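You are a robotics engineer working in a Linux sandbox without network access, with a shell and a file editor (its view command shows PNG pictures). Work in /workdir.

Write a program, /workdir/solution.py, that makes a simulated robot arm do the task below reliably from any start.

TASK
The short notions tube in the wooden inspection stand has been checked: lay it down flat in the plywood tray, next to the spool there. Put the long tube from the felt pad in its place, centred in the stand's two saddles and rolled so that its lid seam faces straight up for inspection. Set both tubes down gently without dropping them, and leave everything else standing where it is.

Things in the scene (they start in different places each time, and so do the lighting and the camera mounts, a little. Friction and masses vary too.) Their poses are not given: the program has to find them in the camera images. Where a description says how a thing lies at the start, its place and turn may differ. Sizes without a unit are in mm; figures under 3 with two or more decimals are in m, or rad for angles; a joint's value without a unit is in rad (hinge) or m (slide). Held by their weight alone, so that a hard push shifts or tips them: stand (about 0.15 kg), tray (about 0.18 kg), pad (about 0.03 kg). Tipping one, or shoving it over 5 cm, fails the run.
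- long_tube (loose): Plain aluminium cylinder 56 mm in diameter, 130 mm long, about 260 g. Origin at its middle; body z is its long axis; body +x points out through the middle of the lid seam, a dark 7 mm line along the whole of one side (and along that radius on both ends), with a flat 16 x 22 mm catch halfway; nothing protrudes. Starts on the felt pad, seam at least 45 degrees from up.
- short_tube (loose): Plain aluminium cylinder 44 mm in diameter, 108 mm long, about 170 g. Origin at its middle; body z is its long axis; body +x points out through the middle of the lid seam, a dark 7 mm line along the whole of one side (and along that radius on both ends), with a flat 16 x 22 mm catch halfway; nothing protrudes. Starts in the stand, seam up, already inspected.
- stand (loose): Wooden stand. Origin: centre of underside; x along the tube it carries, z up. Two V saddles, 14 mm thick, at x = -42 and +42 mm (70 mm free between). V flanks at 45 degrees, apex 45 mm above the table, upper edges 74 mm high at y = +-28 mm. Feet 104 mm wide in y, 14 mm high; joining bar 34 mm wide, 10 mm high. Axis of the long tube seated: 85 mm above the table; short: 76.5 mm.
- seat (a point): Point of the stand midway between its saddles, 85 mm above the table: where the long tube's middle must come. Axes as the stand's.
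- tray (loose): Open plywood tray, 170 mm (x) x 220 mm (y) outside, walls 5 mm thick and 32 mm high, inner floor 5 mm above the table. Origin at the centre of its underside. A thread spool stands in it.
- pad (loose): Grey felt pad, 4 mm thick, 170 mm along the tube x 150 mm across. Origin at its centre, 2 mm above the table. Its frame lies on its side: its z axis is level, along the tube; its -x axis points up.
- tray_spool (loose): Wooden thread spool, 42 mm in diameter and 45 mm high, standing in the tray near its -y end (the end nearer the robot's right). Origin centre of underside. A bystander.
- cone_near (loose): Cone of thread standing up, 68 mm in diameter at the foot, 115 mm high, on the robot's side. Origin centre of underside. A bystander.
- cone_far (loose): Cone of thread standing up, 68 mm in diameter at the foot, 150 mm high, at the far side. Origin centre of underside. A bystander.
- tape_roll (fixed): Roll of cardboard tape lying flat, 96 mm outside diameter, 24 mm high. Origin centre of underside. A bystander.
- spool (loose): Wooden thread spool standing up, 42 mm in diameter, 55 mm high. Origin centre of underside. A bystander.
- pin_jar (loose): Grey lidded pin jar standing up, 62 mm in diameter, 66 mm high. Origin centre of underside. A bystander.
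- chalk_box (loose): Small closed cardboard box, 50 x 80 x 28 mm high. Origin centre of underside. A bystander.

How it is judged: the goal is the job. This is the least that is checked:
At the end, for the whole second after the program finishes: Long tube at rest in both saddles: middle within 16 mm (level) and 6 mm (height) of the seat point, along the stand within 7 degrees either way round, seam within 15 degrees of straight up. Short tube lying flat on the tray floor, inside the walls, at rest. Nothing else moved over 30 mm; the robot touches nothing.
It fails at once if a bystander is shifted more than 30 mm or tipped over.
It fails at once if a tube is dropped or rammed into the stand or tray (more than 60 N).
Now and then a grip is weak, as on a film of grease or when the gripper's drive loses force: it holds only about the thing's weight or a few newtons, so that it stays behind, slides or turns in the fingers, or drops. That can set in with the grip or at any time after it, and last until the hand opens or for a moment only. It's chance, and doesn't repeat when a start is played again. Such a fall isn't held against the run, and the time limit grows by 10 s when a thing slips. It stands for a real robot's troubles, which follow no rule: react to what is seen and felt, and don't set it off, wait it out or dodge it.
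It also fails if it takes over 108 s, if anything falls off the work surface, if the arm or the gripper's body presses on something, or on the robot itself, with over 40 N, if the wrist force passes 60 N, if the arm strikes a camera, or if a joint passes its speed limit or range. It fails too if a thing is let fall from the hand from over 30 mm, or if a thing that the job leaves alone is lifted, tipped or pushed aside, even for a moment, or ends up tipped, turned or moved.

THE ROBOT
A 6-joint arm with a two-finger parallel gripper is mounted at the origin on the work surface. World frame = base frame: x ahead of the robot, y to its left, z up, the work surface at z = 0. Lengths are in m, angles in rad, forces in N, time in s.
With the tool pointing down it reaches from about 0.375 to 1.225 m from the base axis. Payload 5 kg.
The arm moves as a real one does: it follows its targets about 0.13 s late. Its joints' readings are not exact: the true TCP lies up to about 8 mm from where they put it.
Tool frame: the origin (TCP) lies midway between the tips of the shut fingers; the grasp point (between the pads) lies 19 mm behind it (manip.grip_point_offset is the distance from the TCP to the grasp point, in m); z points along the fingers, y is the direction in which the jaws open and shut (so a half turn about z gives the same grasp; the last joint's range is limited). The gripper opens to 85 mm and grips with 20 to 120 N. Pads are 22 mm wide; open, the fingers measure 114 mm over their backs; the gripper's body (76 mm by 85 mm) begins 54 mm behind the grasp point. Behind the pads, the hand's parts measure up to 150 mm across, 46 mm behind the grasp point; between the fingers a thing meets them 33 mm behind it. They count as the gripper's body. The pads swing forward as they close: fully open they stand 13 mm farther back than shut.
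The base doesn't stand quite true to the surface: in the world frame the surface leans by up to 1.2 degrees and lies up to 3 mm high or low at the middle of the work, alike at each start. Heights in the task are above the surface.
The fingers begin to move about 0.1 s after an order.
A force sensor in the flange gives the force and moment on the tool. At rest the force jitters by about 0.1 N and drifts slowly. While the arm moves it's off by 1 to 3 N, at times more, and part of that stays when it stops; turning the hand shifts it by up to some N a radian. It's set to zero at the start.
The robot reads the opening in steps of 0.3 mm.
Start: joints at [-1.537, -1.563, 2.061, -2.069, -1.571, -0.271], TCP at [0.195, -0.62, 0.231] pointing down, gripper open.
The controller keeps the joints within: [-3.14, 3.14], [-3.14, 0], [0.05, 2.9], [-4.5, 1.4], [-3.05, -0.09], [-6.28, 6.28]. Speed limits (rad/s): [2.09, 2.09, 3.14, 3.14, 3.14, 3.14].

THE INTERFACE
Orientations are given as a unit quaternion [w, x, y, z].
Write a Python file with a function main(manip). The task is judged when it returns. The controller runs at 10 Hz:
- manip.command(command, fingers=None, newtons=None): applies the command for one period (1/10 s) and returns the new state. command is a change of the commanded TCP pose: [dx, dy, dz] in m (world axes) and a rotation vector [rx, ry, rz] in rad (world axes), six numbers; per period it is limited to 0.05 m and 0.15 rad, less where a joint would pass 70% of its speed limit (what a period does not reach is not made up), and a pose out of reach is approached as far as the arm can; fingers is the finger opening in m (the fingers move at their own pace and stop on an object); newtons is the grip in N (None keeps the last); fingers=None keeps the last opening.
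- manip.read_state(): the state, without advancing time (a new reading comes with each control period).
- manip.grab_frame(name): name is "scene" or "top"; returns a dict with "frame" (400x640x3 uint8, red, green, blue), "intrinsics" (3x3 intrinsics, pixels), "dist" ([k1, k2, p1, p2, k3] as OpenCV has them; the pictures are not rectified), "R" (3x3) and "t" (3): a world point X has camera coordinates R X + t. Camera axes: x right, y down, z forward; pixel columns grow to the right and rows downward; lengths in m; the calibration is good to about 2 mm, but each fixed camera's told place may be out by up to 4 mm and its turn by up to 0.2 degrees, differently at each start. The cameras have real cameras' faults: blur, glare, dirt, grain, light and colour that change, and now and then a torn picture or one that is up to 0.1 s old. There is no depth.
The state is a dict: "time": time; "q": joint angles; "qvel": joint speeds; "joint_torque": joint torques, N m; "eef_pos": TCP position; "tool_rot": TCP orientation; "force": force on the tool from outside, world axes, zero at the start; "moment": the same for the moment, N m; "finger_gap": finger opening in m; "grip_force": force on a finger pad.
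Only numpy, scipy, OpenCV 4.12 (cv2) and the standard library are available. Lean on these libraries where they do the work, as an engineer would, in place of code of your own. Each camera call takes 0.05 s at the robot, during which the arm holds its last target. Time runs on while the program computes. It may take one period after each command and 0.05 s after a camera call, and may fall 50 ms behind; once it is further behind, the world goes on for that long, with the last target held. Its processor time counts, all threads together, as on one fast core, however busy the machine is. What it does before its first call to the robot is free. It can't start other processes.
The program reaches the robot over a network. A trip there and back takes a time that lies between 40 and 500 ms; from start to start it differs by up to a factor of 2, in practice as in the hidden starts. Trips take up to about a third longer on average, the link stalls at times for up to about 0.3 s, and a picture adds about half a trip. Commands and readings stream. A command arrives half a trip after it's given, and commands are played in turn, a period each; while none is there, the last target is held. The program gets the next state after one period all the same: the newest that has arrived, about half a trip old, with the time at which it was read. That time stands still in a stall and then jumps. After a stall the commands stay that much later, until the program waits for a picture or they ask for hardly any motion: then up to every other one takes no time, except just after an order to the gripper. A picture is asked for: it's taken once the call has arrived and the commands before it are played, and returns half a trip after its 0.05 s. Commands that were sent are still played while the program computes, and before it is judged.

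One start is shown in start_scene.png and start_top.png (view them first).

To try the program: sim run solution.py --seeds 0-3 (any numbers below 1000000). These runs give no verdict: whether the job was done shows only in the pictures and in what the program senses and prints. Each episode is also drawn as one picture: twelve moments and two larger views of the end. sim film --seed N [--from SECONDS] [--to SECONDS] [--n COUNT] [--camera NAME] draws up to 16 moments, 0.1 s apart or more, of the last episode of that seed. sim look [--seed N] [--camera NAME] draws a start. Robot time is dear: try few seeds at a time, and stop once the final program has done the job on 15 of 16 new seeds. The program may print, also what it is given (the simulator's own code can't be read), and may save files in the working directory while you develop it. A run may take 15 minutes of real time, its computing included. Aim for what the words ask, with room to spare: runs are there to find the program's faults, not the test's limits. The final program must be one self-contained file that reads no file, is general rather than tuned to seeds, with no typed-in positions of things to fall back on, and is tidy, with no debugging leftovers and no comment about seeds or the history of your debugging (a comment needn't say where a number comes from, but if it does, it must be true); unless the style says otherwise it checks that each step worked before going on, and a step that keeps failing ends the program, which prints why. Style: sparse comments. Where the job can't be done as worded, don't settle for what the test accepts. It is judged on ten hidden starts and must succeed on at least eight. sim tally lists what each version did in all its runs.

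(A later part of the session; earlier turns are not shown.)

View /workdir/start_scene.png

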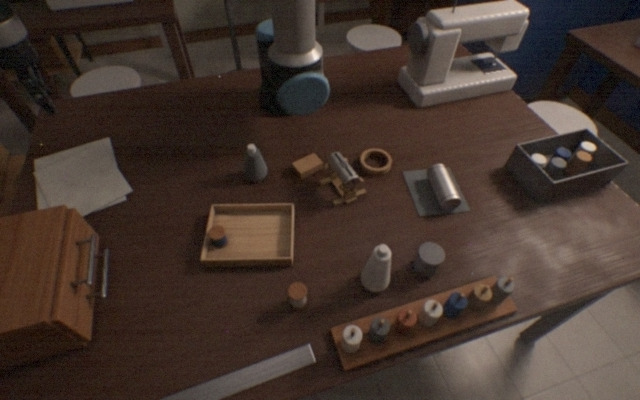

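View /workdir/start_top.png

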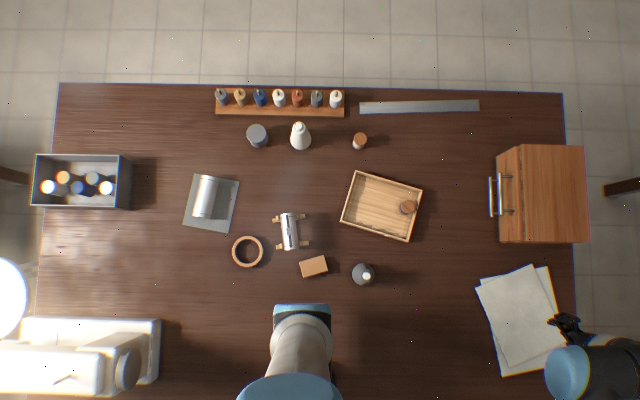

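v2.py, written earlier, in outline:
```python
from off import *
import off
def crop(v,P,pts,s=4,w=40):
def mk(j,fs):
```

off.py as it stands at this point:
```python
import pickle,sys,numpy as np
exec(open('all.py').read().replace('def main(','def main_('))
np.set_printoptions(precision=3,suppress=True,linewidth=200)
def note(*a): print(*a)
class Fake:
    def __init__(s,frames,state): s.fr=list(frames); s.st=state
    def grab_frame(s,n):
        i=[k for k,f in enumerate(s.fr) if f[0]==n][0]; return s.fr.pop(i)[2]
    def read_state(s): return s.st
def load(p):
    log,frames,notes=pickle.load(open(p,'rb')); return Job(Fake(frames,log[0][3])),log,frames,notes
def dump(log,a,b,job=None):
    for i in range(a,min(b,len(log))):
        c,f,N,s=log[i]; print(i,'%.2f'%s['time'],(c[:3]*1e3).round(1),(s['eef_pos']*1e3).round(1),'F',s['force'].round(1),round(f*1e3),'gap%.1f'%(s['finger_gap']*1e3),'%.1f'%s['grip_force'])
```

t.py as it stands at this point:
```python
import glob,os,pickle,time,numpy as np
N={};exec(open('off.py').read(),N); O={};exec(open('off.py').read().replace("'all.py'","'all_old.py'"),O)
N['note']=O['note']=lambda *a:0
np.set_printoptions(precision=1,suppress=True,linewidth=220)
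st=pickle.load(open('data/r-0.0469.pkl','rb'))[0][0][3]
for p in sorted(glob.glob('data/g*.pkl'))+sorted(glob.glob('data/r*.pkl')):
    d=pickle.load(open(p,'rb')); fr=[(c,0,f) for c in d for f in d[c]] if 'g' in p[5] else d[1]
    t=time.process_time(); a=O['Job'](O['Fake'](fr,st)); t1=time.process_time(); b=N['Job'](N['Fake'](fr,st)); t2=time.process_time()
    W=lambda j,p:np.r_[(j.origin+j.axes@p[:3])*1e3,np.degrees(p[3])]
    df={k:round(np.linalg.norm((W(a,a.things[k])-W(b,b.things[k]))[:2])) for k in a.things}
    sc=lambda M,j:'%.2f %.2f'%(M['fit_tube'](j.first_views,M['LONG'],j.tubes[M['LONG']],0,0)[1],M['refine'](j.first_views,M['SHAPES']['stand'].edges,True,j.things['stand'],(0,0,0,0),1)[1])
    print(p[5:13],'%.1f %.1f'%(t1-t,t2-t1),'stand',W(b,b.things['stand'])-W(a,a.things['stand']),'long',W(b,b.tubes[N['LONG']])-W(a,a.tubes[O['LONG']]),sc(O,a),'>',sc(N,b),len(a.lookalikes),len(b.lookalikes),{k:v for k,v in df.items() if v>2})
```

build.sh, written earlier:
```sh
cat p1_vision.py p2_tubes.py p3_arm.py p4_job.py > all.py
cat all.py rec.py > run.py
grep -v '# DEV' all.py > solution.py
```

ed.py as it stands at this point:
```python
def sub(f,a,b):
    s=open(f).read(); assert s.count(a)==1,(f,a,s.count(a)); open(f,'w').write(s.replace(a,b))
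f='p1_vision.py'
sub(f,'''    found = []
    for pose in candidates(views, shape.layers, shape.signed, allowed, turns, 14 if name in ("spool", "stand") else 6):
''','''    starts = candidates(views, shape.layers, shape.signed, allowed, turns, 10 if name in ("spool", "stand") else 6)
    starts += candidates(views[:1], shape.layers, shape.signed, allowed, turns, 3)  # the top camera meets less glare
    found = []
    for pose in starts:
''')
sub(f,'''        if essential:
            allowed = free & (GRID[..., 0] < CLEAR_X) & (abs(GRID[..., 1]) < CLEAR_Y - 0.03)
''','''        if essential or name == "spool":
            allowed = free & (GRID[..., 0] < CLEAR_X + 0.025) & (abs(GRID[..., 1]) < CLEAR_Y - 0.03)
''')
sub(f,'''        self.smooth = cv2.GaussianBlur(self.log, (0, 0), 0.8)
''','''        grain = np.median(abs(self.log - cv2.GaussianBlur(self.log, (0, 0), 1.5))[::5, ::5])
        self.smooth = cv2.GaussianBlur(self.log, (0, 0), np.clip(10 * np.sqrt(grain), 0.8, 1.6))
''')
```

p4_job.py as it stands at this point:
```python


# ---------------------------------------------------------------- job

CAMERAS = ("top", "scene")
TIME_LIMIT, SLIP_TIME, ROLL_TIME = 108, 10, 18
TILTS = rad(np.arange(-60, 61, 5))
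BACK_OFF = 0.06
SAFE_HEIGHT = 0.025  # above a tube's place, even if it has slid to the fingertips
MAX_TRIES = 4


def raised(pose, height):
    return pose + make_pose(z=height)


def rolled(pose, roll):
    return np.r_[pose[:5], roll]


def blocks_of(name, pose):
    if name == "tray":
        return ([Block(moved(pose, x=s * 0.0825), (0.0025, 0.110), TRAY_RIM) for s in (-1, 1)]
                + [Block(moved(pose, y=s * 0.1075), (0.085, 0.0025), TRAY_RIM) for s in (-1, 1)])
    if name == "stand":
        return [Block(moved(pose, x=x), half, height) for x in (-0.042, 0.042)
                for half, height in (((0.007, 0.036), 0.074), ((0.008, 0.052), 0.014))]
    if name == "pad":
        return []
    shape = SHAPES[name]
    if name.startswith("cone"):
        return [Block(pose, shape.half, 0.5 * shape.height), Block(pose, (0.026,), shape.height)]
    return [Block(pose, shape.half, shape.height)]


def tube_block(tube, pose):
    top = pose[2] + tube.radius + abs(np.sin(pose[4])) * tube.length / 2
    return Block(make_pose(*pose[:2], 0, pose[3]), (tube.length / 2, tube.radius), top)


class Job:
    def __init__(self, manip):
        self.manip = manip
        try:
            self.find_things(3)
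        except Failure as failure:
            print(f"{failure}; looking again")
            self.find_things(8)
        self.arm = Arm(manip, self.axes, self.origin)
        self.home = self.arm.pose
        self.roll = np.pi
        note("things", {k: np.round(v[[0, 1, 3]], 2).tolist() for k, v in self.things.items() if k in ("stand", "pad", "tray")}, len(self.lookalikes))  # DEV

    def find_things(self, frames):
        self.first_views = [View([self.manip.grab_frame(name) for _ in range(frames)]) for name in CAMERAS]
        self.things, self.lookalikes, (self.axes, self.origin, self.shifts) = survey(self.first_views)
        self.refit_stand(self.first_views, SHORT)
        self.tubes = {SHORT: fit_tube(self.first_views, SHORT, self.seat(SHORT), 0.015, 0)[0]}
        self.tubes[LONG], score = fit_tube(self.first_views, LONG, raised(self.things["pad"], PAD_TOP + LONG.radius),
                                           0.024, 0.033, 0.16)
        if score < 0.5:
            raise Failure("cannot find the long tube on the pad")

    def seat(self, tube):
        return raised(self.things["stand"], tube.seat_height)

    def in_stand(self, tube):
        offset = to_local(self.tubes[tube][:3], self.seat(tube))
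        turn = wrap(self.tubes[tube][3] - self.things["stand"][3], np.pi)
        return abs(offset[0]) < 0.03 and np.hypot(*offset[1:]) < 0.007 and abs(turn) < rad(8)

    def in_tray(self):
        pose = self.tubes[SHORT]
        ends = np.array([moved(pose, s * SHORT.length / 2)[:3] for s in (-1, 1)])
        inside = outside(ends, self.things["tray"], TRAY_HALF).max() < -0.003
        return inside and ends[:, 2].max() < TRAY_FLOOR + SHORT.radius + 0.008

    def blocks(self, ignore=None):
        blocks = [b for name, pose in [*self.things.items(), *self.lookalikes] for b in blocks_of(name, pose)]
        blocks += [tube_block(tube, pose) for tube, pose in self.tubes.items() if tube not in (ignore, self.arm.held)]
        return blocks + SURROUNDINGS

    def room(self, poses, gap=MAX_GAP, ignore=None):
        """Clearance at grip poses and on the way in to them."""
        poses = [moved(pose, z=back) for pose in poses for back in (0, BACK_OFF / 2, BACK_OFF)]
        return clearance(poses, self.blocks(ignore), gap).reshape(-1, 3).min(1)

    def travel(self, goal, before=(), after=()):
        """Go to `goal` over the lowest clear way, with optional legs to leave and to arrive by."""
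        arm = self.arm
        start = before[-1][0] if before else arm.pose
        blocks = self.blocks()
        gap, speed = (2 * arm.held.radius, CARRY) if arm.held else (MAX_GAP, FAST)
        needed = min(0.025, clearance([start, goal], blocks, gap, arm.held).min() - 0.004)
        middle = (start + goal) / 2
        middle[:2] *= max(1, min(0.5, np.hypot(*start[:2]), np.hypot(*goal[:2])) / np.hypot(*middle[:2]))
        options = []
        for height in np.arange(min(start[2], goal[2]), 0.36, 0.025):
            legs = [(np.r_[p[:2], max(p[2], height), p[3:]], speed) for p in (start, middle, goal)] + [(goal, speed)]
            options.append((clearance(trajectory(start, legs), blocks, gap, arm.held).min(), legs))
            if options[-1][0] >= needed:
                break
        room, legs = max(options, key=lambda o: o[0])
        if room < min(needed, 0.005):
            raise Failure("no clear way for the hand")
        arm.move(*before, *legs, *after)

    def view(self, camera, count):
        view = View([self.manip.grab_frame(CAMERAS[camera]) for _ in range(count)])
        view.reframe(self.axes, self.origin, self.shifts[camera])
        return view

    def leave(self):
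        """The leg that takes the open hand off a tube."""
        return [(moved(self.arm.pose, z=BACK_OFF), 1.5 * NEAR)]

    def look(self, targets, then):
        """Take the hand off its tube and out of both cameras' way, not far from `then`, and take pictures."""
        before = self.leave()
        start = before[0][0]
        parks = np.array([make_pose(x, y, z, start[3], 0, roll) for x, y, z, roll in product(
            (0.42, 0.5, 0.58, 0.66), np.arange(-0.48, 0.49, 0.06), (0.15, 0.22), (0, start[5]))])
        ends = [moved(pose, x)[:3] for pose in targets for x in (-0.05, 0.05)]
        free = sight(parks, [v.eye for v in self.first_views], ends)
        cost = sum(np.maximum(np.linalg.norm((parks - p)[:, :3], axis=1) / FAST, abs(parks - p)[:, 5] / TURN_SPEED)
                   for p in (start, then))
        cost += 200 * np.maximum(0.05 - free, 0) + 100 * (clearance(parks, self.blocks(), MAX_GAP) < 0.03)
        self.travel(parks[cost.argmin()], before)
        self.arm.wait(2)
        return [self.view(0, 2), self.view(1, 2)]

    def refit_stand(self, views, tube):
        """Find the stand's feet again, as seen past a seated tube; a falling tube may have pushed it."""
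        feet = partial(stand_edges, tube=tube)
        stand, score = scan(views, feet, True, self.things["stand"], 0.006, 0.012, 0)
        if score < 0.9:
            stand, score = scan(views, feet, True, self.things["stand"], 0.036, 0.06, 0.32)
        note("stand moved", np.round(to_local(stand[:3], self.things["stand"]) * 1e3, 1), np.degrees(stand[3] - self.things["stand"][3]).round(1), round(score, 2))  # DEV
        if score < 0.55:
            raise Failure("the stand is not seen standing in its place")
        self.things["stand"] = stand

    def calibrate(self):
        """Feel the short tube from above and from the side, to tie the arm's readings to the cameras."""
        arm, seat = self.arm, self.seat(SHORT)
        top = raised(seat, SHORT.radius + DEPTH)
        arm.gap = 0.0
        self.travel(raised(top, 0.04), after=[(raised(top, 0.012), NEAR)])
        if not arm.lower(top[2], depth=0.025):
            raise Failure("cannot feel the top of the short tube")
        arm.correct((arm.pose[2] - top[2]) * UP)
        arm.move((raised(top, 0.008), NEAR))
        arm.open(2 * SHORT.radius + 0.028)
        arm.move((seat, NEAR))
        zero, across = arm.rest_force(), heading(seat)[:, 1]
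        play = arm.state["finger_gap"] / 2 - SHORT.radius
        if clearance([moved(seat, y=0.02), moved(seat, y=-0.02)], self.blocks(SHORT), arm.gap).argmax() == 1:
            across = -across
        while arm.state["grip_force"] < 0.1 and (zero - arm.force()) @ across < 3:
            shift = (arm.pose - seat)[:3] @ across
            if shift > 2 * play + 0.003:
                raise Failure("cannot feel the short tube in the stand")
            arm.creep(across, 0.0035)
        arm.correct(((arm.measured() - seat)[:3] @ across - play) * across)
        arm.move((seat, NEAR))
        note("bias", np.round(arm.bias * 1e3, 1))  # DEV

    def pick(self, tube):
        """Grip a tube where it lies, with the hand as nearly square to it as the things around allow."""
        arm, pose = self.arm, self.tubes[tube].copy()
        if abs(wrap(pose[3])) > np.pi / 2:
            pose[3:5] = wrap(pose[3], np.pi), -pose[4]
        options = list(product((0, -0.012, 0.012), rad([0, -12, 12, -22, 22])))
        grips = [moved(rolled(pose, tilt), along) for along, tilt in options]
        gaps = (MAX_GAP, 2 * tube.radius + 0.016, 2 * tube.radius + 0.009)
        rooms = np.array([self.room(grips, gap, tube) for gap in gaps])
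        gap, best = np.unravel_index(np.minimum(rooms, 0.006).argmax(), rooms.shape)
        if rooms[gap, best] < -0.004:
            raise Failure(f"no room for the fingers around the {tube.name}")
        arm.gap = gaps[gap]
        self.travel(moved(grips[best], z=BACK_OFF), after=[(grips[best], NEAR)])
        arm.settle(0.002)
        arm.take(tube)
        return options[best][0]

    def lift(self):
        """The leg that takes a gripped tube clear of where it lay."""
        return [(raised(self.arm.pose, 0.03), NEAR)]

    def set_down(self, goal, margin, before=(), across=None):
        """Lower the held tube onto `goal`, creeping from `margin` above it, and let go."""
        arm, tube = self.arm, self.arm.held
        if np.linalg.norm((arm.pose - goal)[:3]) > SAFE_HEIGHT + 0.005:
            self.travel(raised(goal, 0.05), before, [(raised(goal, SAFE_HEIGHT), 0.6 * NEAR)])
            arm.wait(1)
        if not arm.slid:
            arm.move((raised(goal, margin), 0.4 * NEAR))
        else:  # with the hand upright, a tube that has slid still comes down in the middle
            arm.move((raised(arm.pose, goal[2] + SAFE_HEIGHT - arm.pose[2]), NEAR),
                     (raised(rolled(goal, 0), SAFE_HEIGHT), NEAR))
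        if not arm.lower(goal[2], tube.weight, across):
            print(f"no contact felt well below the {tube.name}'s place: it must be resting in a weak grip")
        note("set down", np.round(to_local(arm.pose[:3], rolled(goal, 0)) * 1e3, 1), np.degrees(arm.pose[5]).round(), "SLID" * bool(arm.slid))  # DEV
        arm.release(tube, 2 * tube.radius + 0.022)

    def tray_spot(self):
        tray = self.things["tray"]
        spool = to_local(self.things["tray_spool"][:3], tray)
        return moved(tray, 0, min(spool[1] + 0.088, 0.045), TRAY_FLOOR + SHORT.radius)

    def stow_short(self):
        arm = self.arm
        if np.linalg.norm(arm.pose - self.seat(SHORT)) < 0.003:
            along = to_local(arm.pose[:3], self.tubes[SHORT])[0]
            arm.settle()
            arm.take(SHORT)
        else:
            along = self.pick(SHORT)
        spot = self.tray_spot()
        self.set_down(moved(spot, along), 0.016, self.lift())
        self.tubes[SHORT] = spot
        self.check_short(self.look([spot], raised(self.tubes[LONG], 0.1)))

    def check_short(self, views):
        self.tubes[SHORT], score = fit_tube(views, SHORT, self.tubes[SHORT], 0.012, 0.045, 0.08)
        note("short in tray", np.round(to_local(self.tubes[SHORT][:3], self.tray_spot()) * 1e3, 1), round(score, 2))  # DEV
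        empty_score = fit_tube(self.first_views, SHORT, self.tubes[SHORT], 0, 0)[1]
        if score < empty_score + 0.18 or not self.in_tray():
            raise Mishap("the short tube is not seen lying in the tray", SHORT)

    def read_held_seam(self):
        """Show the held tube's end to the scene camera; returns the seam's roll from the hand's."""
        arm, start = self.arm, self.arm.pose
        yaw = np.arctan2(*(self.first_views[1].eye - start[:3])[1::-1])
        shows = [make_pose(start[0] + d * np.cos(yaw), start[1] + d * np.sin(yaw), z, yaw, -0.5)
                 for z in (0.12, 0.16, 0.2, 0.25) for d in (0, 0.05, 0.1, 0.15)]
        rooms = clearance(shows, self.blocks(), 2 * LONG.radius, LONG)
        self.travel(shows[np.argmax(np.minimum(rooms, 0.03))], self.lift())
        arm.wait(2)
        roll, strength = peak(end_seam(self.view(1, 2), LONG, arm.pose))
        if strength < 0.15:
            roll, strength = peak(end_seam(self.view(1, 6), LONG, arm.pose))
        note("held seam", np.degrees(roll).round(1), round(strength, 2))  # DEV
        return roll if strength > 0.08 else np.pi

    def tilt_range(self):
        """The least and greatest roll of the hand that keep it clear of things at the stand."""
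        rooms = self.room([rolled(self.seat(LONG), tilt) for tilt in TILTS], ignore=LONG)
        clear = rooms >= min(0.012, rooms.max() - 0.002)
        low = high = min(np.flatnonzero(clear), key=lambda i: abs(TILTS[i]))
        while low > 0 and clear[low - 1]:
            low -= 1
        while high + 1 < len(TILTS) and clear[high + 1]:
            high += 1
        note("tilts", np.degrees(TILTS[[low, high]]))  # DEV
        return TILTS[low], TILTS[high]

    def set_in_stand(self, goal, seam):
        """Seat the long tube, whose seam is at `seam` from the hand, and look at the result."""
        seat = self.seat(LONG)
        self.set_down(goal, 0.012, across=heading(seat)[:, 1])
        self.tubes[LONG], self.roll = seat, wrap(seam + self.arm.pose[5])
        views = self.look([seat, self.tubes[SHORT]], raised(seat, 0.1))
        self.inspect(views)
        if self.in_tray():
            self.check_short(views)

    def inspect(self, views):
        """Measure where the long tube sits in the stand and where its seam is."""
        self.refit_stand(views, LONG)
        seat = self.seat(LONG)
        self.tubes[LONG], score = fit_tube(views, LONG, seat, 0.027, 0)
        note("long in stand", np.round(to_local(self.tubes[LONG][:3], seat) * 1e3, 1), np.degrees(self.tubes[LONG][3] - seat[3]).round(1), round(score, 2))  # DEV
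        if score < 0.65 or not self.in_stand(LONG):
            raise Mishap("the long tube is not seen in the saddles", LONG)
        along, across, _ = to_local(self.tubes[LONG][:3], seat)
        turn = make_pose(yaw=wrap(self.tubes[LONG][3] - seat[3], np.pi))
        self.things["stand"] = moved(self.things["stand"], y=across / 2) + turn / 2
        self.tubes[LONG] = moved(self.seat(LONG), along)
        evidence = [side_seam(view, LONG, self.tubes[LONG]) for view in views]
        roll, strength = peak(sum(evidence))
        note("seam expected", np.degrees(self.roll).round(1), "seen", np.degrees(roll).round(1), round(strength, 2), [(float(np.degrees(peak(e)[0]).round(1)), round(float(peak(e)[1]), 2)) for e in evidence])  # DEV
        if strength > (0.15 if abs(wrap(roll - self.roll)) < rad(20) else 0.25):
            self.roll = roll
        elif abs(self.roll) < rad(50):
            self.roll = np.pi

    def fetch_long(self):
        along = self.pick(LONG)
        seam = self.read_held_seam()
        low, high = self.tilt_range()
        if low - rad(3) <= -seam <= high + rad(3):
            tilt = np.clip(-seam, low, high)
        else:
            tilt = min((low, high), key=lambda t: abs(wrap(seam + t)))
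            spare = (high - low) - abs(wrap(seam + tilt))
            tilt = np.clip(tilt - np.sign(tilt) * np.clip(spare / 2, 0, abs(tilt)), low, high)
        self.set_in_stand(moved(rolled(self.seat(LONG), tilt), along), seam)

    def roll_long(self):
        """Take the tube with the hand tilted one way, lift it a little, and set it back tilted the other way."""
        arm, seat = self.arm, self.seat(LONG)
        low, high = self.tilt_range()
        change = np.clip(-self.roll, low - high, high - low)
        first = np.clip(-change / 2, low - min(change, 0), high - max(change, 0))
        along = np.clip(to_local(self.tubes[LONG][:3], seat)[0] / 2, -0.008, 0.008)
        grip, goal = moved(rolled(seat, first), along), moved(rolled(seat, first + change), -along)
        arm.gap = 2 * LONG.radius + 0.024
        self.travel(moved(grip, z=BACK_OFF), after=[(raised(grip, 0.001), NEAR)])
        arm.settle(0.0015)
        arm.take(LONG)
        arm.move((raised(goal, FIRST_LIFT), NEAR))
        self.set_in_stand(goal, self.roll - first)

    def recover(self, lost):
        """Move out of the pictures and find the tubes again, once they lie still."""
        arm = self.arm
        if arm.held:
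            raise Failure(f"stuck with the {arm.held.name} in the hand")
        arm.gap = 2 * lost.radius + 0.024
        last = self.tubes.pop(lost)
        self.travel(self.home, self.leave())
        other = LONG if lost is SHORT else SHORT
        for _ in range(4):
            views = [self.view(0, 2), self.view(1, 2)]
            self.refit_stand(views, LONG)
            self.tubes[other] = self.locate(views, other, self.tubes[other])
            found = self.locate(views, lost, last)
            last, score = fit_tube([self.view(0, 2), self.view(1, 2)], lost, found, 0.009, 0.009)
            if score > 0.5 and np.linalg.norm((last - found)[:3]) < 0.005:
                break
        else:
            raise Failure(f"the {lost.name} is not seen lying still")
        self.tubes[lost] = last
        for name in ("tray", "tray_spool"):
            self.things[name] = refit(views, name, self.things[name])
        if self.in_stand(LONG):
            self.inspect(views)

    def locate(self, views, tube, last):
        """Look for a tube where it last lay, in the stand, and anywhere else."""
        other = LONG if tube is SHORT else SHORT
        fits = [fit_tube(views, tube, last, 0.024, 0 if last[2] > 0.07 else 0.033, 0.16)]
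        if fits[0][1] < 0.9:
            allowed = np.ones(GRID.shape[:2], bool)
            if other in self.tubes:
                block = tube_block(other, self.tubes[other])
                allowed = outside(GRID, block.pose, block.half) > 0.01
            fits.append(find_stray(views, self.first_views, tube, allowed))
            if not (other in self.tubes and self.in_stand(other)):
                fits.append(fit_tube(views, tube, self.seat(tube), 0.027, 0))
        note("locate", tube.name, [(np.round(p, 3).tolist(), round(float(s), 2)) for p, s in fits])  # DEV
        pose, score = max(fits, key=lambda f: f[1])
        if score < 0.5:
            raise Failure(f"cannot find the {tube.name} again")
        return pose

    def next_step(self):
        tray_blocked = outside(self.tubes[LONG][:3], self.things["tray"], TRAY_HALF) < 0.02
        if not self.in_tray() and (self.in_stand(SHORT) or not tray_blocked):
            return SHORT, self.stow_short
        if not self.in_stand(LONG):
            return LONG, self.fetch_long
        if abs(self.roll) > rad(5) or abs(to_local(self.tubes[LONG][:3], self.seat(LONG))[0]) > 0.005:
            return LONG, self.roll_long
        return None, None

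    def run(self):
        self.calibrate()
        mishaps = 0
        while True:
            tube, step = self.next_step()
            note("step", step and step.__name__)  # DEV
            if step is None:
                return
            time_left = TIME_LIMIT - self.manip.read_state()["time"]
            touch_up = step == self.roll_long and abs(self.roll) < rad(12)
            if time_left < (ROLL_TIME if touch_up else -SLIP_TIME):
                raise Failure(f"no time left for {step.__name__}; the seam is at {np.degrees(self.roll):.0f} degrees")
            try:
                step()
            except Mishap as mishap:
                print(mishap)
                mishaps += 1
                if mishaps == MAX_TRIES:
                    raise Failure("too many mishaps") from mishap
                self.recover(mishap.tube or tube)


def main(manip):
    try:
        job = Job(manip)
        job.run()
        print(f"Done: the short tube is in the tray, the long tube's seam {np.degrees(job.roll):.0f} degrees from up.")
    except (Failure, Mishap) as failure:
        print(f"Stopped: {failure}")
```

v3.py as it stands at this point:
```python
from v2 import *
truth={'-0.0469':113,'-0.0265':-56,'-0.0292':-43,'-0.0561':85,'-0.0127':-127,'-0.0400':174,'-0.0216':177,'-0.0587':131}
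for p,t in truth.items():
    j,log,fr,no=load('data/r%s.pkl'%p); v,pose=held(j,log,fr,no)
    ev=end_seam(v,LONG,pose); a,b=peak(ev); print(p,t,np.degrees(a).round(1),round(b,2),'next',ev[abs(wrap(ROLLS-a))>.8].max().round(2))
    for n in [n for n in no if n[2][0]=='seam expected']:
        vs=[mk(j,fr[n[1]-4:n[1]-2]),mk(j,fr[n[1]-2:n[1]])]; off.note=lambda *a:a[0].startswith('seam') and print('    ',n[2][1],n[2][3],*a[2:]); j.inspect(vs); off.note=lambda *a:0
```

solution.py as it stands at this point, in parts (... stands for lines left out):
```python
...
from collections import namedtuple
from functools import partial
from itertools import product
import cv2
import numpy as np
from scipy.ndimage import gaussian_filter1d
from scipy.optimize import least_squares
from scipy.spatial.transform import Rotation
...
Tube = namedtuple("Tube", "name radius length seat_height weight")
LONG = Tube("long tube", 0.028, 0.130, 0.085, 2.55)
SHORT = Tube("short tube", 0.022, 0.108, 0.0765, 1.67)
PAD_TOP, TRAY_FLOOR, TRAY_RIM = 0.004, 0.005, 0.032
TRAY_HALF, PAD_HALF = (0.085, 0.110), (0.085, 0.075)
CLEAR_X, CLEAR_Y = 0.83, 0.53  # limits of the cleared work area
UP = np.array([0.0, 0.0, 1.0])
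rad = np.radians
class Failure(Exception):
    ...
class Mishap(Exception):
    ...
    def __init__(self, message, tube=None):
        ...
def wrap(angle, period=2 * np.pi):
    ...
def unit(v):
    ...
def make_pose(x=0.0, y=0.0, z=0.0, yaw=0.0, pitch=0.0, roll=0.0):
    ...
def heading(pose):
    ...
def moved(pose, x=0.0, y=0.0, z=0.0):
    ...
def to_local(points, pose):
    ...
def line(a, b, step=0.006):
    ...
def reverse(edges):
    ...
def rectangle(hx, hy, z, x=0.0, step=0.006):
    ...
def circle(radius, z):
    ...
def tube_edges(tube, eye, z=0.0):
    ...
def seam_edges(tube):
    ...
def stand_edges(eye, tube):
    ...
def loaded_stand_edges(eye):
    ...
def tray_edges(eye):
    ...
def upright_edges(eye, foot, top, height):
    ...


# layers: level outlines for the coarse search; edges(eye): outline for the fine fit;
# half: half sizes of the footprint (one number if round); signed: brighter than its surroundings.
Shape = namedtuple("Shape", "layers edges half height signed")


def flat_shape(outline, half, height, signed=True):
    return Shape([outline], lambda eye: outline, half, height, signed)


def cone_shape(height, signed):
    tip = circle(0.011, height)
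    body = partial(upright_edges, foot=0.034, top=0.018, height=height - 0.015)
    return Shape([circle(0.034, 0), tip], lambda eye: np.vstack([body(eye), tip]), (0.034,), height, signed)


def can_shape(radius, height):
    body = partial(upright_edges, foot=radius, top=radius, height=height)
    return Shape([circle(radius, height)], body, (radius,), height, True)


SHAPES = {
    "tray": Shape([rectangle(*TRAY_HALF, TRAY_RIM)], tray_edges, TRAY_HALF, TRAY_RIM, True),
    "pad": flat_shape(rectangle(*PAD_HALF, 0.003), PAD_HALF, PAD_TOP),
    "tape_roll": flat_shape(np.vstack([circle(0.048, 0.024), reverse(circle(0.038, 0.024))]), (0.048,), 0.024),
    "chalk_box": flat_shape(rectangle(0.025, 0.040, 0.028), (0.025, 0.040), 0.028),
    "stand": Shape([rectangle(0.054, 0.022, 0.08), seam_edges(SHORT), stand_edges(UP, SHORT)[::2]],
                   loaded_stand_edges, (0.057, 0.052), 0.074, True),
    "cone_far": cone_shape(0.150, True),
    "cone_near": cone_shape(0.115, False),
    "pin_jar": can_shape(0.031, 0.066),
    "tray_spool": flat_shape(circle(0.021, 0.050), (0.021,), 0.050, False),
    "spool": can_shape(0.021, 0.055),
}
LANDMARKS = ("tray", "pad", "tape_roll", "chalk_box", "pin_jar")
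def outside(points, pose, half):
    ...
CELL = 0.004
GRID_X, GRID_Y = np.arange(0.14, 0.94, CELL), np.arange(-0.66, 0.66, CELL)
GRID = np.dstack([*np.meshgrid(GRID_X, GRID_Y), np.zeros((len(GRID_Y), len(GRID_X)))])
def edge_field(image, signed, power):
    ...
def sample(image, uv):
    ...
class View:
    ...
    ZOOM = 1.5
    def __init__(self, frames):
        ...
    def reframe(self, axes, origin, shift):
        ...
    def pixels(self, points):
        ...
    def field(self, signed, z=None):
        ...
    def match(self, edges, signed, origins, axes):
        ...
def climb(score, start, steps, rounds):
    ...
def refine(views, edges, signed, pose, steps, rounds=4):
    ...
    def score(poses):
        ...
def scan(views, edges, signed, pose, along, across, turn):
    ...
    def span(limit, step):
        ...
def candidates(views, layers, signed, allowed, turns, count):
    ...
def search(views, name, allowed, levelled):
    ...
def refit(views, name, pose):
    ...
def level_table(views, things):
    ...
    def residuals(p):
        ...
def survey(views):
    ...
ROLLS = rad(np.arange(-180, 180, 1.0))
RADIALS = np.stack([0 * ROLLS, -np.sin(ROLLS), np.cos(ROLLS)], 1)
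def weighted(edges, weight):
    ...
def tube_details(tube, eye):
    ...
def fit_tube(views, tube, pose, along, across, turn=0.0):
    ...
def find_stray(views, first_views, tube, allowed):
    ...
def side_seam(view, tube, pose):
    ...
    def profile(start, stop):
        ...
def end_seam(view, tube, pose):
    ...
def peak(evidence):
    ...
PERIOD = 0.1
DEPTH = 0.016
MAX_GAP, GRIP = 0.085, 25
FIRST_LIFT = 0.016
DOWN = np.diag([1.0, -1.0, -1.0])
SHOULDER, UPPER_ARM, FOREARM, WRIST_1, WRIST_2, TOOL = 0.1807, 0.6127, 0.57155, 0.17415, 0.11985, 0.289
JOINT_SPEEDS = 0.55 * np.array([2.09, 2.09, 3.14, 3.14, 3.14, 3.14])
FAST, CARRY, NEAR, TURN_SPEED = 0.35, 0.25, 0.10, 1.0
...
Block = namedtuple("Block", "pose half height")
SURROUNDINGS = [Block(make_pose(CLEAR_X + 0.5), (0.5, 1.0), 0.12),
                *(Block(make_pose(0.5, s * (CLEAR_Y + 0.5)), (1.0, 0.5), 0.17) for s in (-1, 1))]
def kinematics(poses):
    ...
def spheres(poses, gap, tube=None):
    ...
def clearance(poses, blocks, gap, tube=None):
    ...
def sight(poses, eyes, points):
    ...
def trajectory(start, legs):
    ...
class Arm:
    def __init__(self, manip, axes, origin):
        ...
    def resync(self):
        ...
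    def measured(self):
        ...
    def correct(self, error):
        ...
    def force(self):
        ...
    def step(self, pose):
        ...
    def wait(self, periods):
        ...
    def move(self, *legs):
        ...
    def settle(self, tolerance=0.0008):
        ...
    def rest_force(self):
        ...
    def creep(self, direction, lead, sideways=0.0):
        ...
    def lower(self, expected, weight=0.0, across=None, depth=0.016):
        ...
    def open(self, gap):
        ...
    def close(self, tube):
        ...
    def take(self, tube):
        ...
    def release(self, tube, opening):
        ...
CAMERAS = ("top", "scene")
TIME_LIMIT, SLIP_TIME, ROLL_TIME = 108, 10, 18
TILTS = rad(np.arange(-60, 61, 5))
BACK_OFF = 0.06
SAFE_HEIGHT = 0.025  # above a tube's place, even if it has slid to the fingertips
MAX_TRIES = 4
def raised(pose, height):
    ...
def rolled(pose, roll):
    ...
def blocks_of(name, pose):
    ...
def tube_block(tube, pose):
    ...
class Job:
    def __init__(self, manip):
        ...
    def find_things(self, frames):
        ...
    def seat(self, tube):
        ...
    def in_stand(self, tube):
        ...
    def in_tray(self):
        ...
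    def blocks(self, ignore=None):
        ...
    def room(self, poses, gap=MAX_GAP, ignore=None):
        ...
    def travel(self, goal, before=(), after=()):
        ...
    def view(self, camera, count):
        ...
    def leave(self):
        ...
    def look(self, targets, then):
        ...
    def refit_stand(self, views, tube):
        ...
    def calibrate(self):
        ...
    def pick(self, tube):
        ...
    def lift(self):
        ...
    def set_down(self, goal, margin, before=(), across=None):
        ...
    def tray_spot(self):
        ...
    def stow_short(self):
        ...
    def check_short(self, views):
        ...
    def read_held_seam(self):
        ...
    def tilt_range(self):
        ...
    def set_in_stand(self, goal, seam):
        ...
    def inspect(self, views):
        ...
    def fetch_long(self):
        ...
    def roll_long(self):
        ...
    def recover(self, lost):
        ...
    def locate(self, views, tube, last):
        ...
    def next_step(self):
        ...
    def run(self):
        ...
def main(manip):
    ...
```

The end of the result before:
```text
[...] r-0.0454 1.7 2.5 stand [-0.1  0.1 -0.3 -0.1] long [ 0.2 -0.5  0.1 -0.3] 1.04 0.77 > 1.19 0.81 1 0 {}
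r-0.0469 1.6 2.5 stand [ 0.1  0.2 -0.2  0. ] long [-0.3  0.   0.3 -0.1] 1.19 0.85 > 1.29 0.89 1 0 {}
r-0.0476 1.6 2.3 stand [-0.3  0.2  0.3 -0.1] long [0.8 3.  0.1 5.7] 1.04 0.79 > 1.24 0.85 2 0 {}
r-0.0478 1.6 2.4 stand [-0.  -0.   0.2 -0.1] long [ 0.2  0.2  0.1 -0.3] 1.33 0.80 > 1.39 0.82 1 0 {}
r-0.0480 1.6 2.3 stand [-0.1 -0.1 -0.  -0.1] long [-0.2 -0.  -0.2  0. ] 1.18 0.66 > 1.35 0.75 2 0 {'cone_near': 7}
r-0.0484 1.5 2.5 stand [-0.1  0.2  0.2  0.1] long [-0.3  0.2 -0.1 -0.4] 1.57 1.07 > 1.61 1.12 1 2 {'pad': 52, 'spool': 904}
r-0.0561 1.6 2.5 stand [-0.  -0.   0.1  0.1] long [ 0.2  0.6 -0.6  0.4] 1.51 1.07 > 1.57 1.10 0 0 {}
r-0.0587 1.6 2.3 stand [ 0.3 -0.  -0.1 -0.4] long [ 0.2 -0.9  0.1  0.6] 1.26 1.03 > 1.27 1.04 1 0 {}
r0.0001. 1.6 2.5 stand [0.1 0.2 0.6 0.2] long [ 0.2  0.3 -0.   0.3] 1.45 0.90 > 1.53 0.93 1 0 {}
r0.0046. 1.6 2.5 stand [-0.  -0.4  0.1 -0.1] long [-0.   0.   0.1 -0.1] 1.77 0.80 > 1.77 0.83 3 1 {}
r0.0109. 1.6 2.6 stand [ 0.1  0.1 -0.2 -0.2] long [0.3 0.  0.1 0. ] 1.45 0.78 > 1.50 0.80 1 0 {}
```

```bash
cd /workdir && cat > t.py <<'E'
from v2 import *
import off,glob
st=pickle.load(open('data/r-0.0469.pkl','rb'))[0][0][3]
ims=[]
can=Shape([circle(.021,.05)],lambda eye:upright_edges(eye,.021,.021,.045)+[0,0,.005,0,0,0],(.021,),.05,False)
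lidcan=Shape([circle(.021,.05)],lambda eye:np.vstack([circle(.021,.05),upright_edges(eye,.021,.021,.045)+[0,0,.005,0,0,0]]),(.021,),.05,False)
old=SHAPES['tray_spool']
for p in sorted(glob.glob('data/g*.pkl'))+sorted(glob.glob('data/r*.pkl')):
    d=pickle.load(open(p,'rb')); fr=[(c,0,f) for c in d for f in d[c]] if 'g' in p[5] else d[1]
    SHAPES['tray_spool']=old; j=Job(Fake(fr,st)); V=j.first_views; T=j.things['tray']; row=p[5:13]
    for sh,m in ((old,-.024),(can,-.024),(lidcan,-.024)):
        SHAPES['tray_spool']=sh; al=(outside(GRID,T,TRAY_HALF)<m)&(to_local(GRID,T)[...,1]<0)
        f=search(V,'tray_spool',al,True); o=[(s,q) for s,q in f if np.linalg.norm((q-f[0][1])[:2])>.012][0]
        row+=' | %s %.2f ratio %.2f %s'%((to_local(f[0][1][:3],T)[:2]*1e3).round(),f[0][0],o[0]/f[0][0],(to_local(o[1][:3],T)[:2]*1e3).round())
    print(row)
    if '0093' in p: P=j.things['tray_spool']; ims+=[crop(v,P[:3],circle(.021,.05)[:,:3]+P[:3],4,50) for v in V]
    if '0476' in p:
        P=j.tubes[LONG]; ims+=[crop(v,P[:3],tube_edges(LONG,to_local(v.eye,P))[:,:3]@heading(P).T+P[:3],4,50) for v in V]
cv2.imwrite('z.png',np.hstack(ims))
E
python3 t.py
```

View /workdir/z.png

```text
g00.pkl | [-20. -75.] 0.69 ratio 0.72 [ 58. -82.] | [-20. -75.] 0.71 ratio 0.63 [-63. -90.] | [-20. -75.] 0.70 ratio 0.63 [-64. -88.]
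g01.pkl | [-33. -72.] 0.68 ratio 0.67 [-43. -62.] | [-32. -73.] 0.76 ratio 0.25 [-56. -43.] | [-32. -73.] 0.73 ratio 0.53 [-43. -62.]
g02.pkl | [-20. -72.] 0.73 ratio 0.54 [-65. -87.] | [-21. -72.] 0.82 ratio 0.36 [-62. -90.] | [-21. -72.] 0.79 ratio 0.41 [-64. -89.]
g03.pkl | [ 44. -76.] 0.63 ratio 0.50 [-51. -87.] | [ 43. -76.] 0.69 ratio 0.39 [  2. -88.] | [ 43. -76.] 0.66 ratio 0.40 [  2. -88.]
g04.pkl | [ 40. -72.] 0.81 ratio 0.24 [ 47. -32.] | [ 41. -72.] 0.88 ratio 0.25 [ 13. -43.] | [ 40. -72.] 0.86 ratio 0.22 [ 13. -43.]
g05.pkl | [  2. -72.] 0.63 ratio 0.83 [ 40. -88.] | [  1. -73.] 0.65 ratio 0.79 [ 41. -87.] | [  1. -73.] 0.64 ratio 0.80 [ 41. -87.]
g06.pkl | [-26. -75.] 0.60 ratio 0.49 [  9. -94.] | [-26. -75.] 0.65 ratio 0.44 [ 61. -91.] | [-26. -75.] 0.63 ratio 0.41 [ 12. -92.]
g07.pkl | [ 46. -69.] 0.57 ratio 0.52 [-54. -81.] | [ 44. -70.] 0.61 ratio 0.40 [ 54. -80.] | [ 45. -70.] 0.59 ratio 0.39 [ 55. -80.]
g08.pkl | [-30. -73.] 0.50 ratio 0.81 [-38. -63.] | [-30. -73.] 0.63 ratio 0.22 [  5. -82.] | [-30. -73.] 0.59 ratio 0.30 [  8. -85.]
g09.pkl | [-30. -74.] 0.60 ratio 0.75 [  9. -81.] | [-30. -75.] 0.54 ratio 0.66 [ 54. -91.] | [-30. -75.] 0.56 ratio 0.64 [  8. -81.]
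r-0.0075 | [-17. -75.] 0.58 ratio 0.52 [ 62. -87.] | [-18. -75.] 0.60 ratio 0.40 [ 58. -90.] | [-17. -75.] 0.59 ratio 0.46 [ 70. -89.]
r-0.0093 | [  5. -89.] 0.59 ratio 0.97 [-32. -76.] | [-32. -76.] 0.71 ratio 0.71 [  6. -90.] | [-32. -76.] 0.66 ratio 0.80 [  5. -90.]
r-0.0105 | [-12. -74.] 0.61 ratio 0.82 [-54. -79.] | [-12. -74.] 0.77 ratio 0.61 [-53. -82.] | [-12. -74.] 0.71 ratio 0.66 [-53. -82.]
r-0.0122 | [ 26. -72.] 0.81 ratio 0.57 [-53. -90.] | [ 26. -72.] 0.89 ratio 0.51 [ 57. -90.] | [ 26. -72.] 0.86 ratio 0.52 [-53. -90.]
r-0.0127 | [-25. -75.] 0.54 ratio 0.69 [ 10. -91.] | [-26. -75.] 0.65 ratio 0.49 [ 55. -90.] | [-26. -75.] 0.61 ratio 0.51 [ 10. -91.]
r-0.0134 | [-14. -71.] 0.60 ratio 0.68 [-58. -83.] | [-14. -71.] 0.71 ratio 0.44 [-57. -80.] | [-14. -71.] 0.67 ratio 0.52 [-58. -82.]
r-0.0145 | [ 19. -77.] 0.83 ratio 0.75 [ 52. -99.] | [ 19. -77.] 0.88 ratio 0.42 [ 55. -92.] | [ 19. -77.] 0.87 ratio 0.48 [ 52. -94.]
r-0.0167 | [-33. -79.] 0.77 ratio 0.31 [ 44. -93.] | [-33. -79.] 0.86 ratio 0.29 [ 44. -93.] | [-33. -79.] 0.83 ratio 0.29 [ 44. -93.]
r-0.0177 | [-18. -73.] 0.55 ratio 0.72 [ 11. -90.] | [-19. -73.] 0.51 ratio 0.54 [ 11. -90.] | [-19. -73.] 0.52 ratio 0.60 [ 11. -90.]
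r-0.0193 | [ -1. -74.] 0.64 ratio 0.74 [ 34. -90.] | [ -2. -74.] 0.77 ratio 0.45 [ 34. -90.] | [ -2. -74.] 0.73 ratio 0.53 [ 34. -90.]
r-0.0198 | [ -5. -73.] 0.76 ratio 0.71 [ 30. -98.] | [ -5. -74.] 0.87 ratio 0.29 [ 36. -83.] | [ -5. -74.] 0.83 ratio 0.46 [ 31. -97.]
r-0.0216 | [ 26. -71.] 0.61 ratio 0.50 [ -9. -87.] | [ 26. -71.] 0.62 ratio 0.31 [ -9. -87.] | [ 26. -71.] 0.61 ratio 0.37 [ -9. -87.]
r-0.0218 | [ 36. -74.] 0.66 ratio 0.62 [ -1. -92.] | [ 35. -74.] 0.60 ratio 0.66 [  3. -92.] | [ 36. -74.] 0.62 ratio 0.65 [  0. -92.]
r-0.0224 | [ 32. -75.] 0.80 ratio 0.44 [-67. -92.] | [ 32. -75.] 0.82 ratio 0.47 [-67. -92.] | [ 32. -75.] 0.81 ratio 0.46 [-67. -92.]
r-0.0240 | [-14. -80.] 0.92 ratio 0.25 [ 47. -90.] | [-14. -80.] 0.88 ratio 0.25 [ 46. -88.] | [-14. -80.] 0.90 ratio 0.25 [ 47. -88.]
r-0.0261 | [ -5. -79.] 0.48 ratio 0.73 [ 31. -71.] | [ -6. -80.] 0.58 ratio 0.53 [-48. -87.] | [ -6. -79.] 0.55 ratio 0.58 [-47. -87.]
r-0.0265 | [ 40. -73.] 0.80 ratio 0.24 [ 47. -32.] | [ 41. -72.] 0.87 ratio 0.25 [ 14. -42.] | [ 40. -72.] 0.85 ratio 0.22 [ 16. -41.]
r-0.0275 | [ 27. -72.] 0.82 ratio 0.67 [ 64. -84.] | [ 26. -71.] 0.85 ratio 0.63 [-54. -92.] | [ 26. -71.] 0.84 ratio 0.63 [-54. -92.]
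r-0.0283 | [ 11. -73.] 0.66 ratio 0.63 [-15. -92.] | [ 11. -74.] 0.62 ratio 0.59 [-53. -90.] | [ 11. -73.] 0.63 ratio 0.54 [-53. -89.]
r-0.0291 | [  5. -77.] 0.70 ratio 0.47 [ 46. -79.] | [  4. -78.] 0.71 ratio 0.35 [-41. -85.] | [  4. -78.] 0.71 ratio 0.37 [ 49. -80.]
r-0.0292 | [-30. -72.] 0.49 ratio 0.79 [-38. -63.] | [-30. -73.] 0.62 ratio 0.22 [  9. -87.] | [-30. -73.] 0.58 ratio 0.31 [  8. -86.]
r-0.0339 | [ 12. -74.] 0.67 ratio 0.81 [ 43. -88.] | [ 15. -76.] 0.79 ratio 0.50 [ 45. -91.] | [ 15. -76.] 0.75 ratio 0.58 [ 44. -90.]
r-0.0344 | [-15. -75.] 0.78 ratio 0.55 [  65. -100.] | [-15. -75.] 0.85 ratio 0.41 [  65. -101.] | [-15. -75.] 0.83 ratio 0.45 [  65. -101.]
r-0.0354 | [  1. -72.] 0.72 ratio 0.57 [-56. -72.] | [  1. -72.] 0.86 ratio 0.29 [-55. -72.] | [  1. -72.] 0.82 ratio 0.37 [-56. -71.]
r-0.0356 | [ 26. -79.] 0.69 ratio 0.56 [ 63. -96.] | [ 26. -79.] 0.74 ratio 0.38 [ 63. -96.] | [ 26. -79.] 0.73 ratio 0.44 [ 63. -96.]
r-0.0396 | [-29. -73.] 0.57 ratio 0.79 [ 14. -89.] | [-28. -76.] 0.68 ratio 0.48 [ 13. -83.] | [-28. -76.] 0.64 ratio 0.55 [ 13. -84.]
r-0.0400 | [ 42. -70.] 0.92 ratio 0.39 [-53. -87.] | [ 41. -72.] 0.85 ratio 0.51 [-66. -89.] | [ 41. -71.] 0.87 ratio 0.45 [-61. -89.]
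r-0.0402 | [ 24. -74.] 0.78 ratio 0.48 [ 64. -84.] | [ 24. -75.] 0.82 ratio 0.33 [-65. -77.] | [ 24. -75.] 0.80 ratio 0.33 [-65. -83.]
r-0.0422 | [ 15. -74.] 0.79 ratio 0.77 [ 50. -95.] | [ 14. -74.] 0.86 ratio 0.52 [ 52. -91.] | [ 14. -74.] 0.84 ratio 0.58 [ 51. -95.]
r-0.0445 | [ 19. -74.] 0.49 ratio 0.54 [ 60. -86.] | [ 18. -74.] 0.48 ratio 0.30 [ 55. -86.] | [ 18. -74.] 0.48 ratio 0.55 [-65. -83.]
r-0.0454 | [ 41. -74.] 0.57 ratio 0.45 [ 63. -65.] | [ 41. -74.] 0.64 ratio 0.25 [ 49. -30.] | [ 41. -74.] 0.62 ratio 0.28 [-54. -87.]
r-0.0469 | [-26. -74.] 0.59 ratio 0.50 [  9. -94.] | [-26. -75.] 0.64 ratio 0.45 [ 61. -90.] | [-26. -75.] 0.62 ratio 0.42 [ 62. -92.]
r-0.0476 | [ -9. -72.] 0.55 ratio 0.68 [ 24. -98.] | [ -9. -71.] 0.61 ratio 0.44 [ 49. -75.] | [ -9. -71.] 0.59 ratio 0.39 [ 48. -75.]
r-0.0478 | [  6. -75.] 0.65 ratio 0.44 [-53. -86.] | [  5. -75.] 0.60 ratio 0.27 [-56. -84.] | [  5. -75.] 0.61 ratio 0.33 [-56. -85.]
r-0.0480 | [ 13. -75.] 0.58 ratio 0.86 [ 50. -90.] | [ 10. -74.] 0.65 ratio 0.66 [ 51. -91.] | [ 12. -74.] 0.62 ratio 0.72 [ 51. -91.]
r-0.0484 | [ 39. -76.] 0.88 ratio 0.35 [-25. -92.] | [ 40. -77.] 1.00 ratio 0.33 [ 50. -37.] | [ 39. -77.] 0.96 ratio 0.32 [-25. -91.]
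r-0.0561 | [ 33. -75.] 0.66 ratio 0.57 [ 71. -84.] | [ 32. -76.] 0.72 ratio 0.30 [-55. -75.] | [ 32. -76.] 0.69 ratio 0.36 [-55. -75.]
r-0.0587 | [-30. -74.] 0.59 ratio 0.76 [ 10. -82.] | [-30. -74.] 0.54 ratio 0.67 [ 53. -91.] | [-30. -74.] 0.55 ratio 0.64 [ 10. -82.]
r0.0001. | [ 10. -77.] 0.76 ratio 0.72 [ 36. -90.] | [ 10. -76.] 0.83 ratio 0.42 [ 36. -90.] | [ 10. -76.] 0.81 ratio 0.51 [ 36. -90.]
r0.0046. | [ 11. -72.] 0.81 ratio 0.59 [ 41. -70.] | [ 11. -73.] 0.80 ratio 0.39 [ 41. -70.] | [ 11. -73.] 0.80 ratio 0.45 [ 41. -70.]
r0.0109. | [-25. -77.] 0.71 ratio 0.60 [ 15. -81.] | [-25. -78.] 0.83 ratio 0.57 [-64. -90.] | [-25. -77.] 0.79 ratio 0.59 [ 15. -90.]
```

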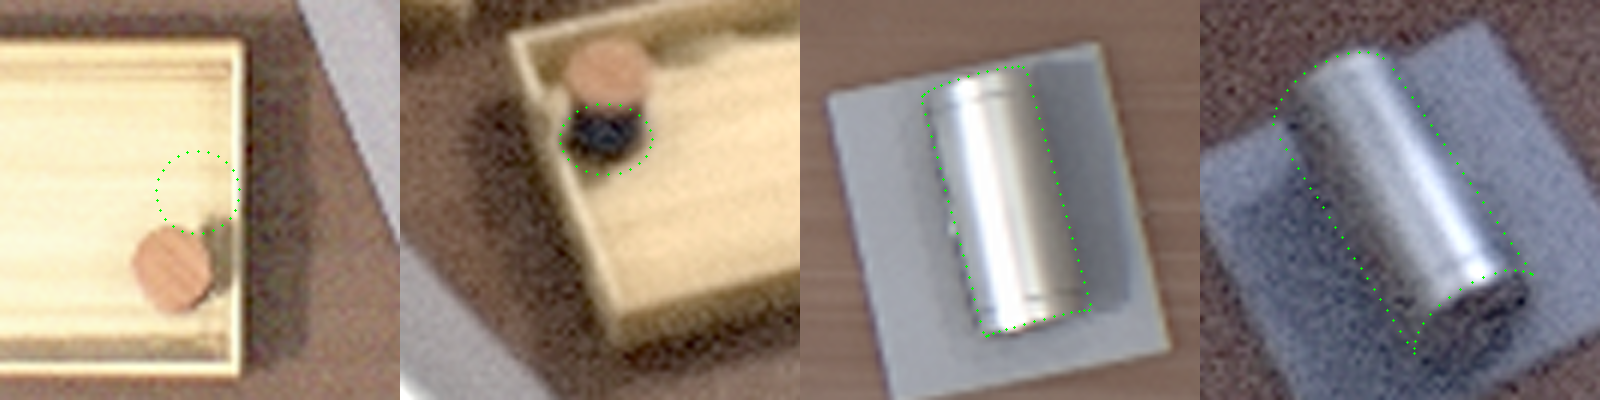

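```bash
cd /workdir && cat > ed.py <<'E'
def sub(f,a,b):
    s=open(f).read(); assert s.count(a)==1,(f,a,s.count(a)); open(f,'w').write(s.replace(a,b))
f='p1_vision.py'
sub(f,'''def can_shape(radius, height):
    body = partial(upright_edges, foot=radius, top=radius, height=height)
    return Shape([circle(radius, height)], body, (radius,), height, True)
''','''def can_shape(radius, height, floor=0.0, signed=True):
    def edges(eye):
        return upright_edges(eye, radius, radius, height) + [0, 0, floor, 0, 0, 0]

    return Shape([circle(radius, floor + height)], edges, (radius,), floor + height, signed)
''')
sub(f,'flat_shape(circle(0.021, 0.050), (0.021,), 0.050, False)','can_shape(0.021, 0.045, TRAY_FLOOR, False)')
sub(f,'''def flat_shape(outline, half, height, signed=True):
    return Shape([outline], lambda eye: outline, half, height, signed)''','''def flat_shape(outline, half, height):
    return Shape([outline], lambda eye: outline, half, height, True)''')
E
python3 ed.py && sh build.sh && cat > t.py <<'E'
from v2 import *
import glob,os
for f in sorted(glob.glob('data/r*.pkl'),key=os.path.getmtime):
    log,fr,no=pickle.load(open(f,'rb'))
    if not log or not no: continue
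    j=Job(Fake(fr,log[0][3])); pair=lambda n:[mk(j,fr[n[1]-4:n[1]-2]),mk(j,fr[n[1]-2:n[1]])]
    st=[n for n in no if n[2][0]=='short in tray']; ls=[n for n in no if n[2][0]=='seam expected']; hs=[n for n in no if n[2][0]=='held seam']
    row=f[5:13]+' spool %s'%(to_local(j.things['tray_spool'][:3],j.things['tray'])[:2]*1e3).round()
    if st:
        vs=pair(st[0]); P,s=fit_tube(vs,SHORT,j.tray_spot(),.012,.045,.08); row+=' gain %.2f empty stand %.2f'%(s-fit_tube(j.first_views,SHORT,P,0,0)[1],fit_tube(vs,LONG,j.seat(LONG),.027,0)[1])
    if hs:
        v,pose=held(j,log,fr,no); r,k=peak(end_seam(v,LONG,pose)); row+=' held %.0f (was %.0f) %.2f'%(np.degrees(r),hs[0][2][1],k)
    if ls:
        vs=pair(ls[-1]); S,g=scan(vs,partial(stand_edges,tube=LONG),True,j.things['stand'],.012,.024,.08); T,c=fit_tube(vs,LONG,raised(S,.085),.027,0)
        r,k=peak(sum(side_seam(v,LONG,T) for v in vs)); row+=' feet %.2f long %.2f seam %.1f (was %.1f) %.2f'%(g,c,np.degrees(r),ls[-1][2][3],k)
    print(row)
E
python3 t.py;  awk 'length>120{print FILENAME": "FNR}' solution.py; grep -n "DEV\|note(" solution.py; grep -n "#" solution.py
```

```text
r-0.0469 spool [-26. -75.] gain 1.06 empty stand 0.31 held 107 (was 119) 0.37 feet 1.40 long 1.32 seam -5.8 (was -2.8) 1.20
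r-0.0292 spool [-30. -73.] gain 1.09 empty stand 0.25 held -43 (was -56) 0.56 feet 1.24 long 1.63 seam 1.5 (was 0.4) 1.22
r-0.0265 spool [ 40. -72.] gain 1.28 empty stand 0.39 held -60 (was -61) 0.36 feet 1.31 long 1.43 seam 2.7 (was 2.8) 1.02
r-0.0587 spool [-31. -75.] gain 1.44 empty stand 0.37 held 131 (was 136) 0.38 feet 1.39 long 1.54 seam 3.5 (was 0.3) 0.91
r-0.0400 spool [ 41. -71.] gain 1.09 empty stand 0.36 held 172 (was 170) 0.35 feet 1.35 long 1.65 seam 7.6 (was 4.6) 0.98
r-0.0561 spool [ 32. -76.] gain 1.01 empty stand 0.37 held 87 (was 101) 0.39 feet 1.43 long 1.78 seam 1.4 (was 2.8) 1.02
r-0.0216 spool [ 26. -71.] gain 0.73 empty stand 0.29 held 177 (was 173) 0.33 feet 1.24 long 1.40 seam 4.4 (was 2.8) 1.33
r-0.0127 spool [-26. -75.] gain 0.89 empty stand 0.44 held -130 (was -144) 0.43 feet 1.14 long 1.26 seam 3.5 (was 1.7) 0.74
r-0.0478 spool [  5. -75.]
r-0.0218 spool [ 36. -74.] gain 0.41 empty stand 1.41 held 161 (was 162) 0.52 feet 1.44 long 1.39 seam 6.6 (was 4.2) 1.21
r-0.0193 spool [ -2. -74.] gain 1.45 empty stand 0.38 held -161 (was -161) 0.54
r-0.0075 spool [-18. -75.] gain 0.74 empty stand 0.26 held -147 (was -145) 0.18 feet 1.27 long 1.27 seam 0.7 (was 1.1) 1.33
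r-0.0283 spool [ 11. -74.] gain 0.83 empty stand 0.58 held -117 (was -116) 0.42 feet 1.49 long 1.30 seam 70.9 (was 72.8) 0.08
r-0.0480 spool [ 10. -74.] gain 1.13 empty stand 0.47 held -102 (was -104) 0.60
r-0.0402 spool [ 24. -75.] gain 1.25 empty stand 0.43 held 162 (was 162) 0.53 feet 1.41 long 1.74 seam 4.6 (was 4.8) 0.90
r-0.0422 spool [ 14. -74.] gain 0.98 empty stand 0.52 held -168 (was -168) 0.81 feet 1.27 long 1.61 seam 4.5 (was 2.4) 0.97
r-0.0122 spool [ 26. -72.] gain 1.40 empty stand 0.34 held 103 (was 103) 0.42 feet 1.35 long 1.60 seam -4.1 (was -2.1) 0.76
r-0.0339 spool [ 15. -76.] gain 0.96 empty stand 0.48 held 97 (was 97) 0.08 feet 1.27 long 1.49 seam -1.8 (was -1.9) 1.13
r-0.0198 spool [ -5. -74.] gain 1.05 empty stand 0.45 held 61 (was 58) 0.54 feet 1.31 long 1.74 seam 4.6 (was 2.5) 1.61
r-0.0445 spool [ 18. -74.] gain 0.71 empty stand 0.27 held 86 (was 86) 0.37 feet 0.92 long 1.05 seam 2.6 (was 1.6) 0.33
22:CLEAR_X, CLEAR_Y = 0.83, 0.53  # limits of the cleared work area
65:# ---------------------------------------------------------------- shapes
66:# An edge is a row (point, tangent); it runs anticlockwise round the brighter side as the camera sees it.
144:# layers: level outlines for the coarse search; edges(eye): outline for the fine fit;
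145:# half: half sizes of the footprint (one number if round); signed: brighter than its surroundings.
191:# ---------------------------------------------------------------- pictures
225:        for frame in stack:  # the brightest glints come out black
347:    starts += candidates(views[:1], shape.layers, shape.signed, allowed, turns, 3)  # the top camera meets less glare
416:# ---------------------------------------------------------------- tubes
417:# Roll is the turn about a tube's x axis, zero with the seam up.
513:# ---------------------------------------------------------------- arm
514:# A hand pose is the pose of the middle of a tube in the grip, DEPTH behind the TCP.
525:# Upright prism; the surface beyond the cleared work area counts as built over.
686:            sliding = weight and height < expected - 0.007 and force[2] > weight  # resting, in a weak grip
730:                    self.slid = self.held_gap < 2 * tube.radius - 0.002  # held by the very fingertips
747:# ---------------------------------------------------------------- job
753:SAFE_HEIGHT = 0.025  # above a tube's place, even if it has slid to the fingertips
939:        else:  # with the hand upright, a tube that has slid still comes down in the middle
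```

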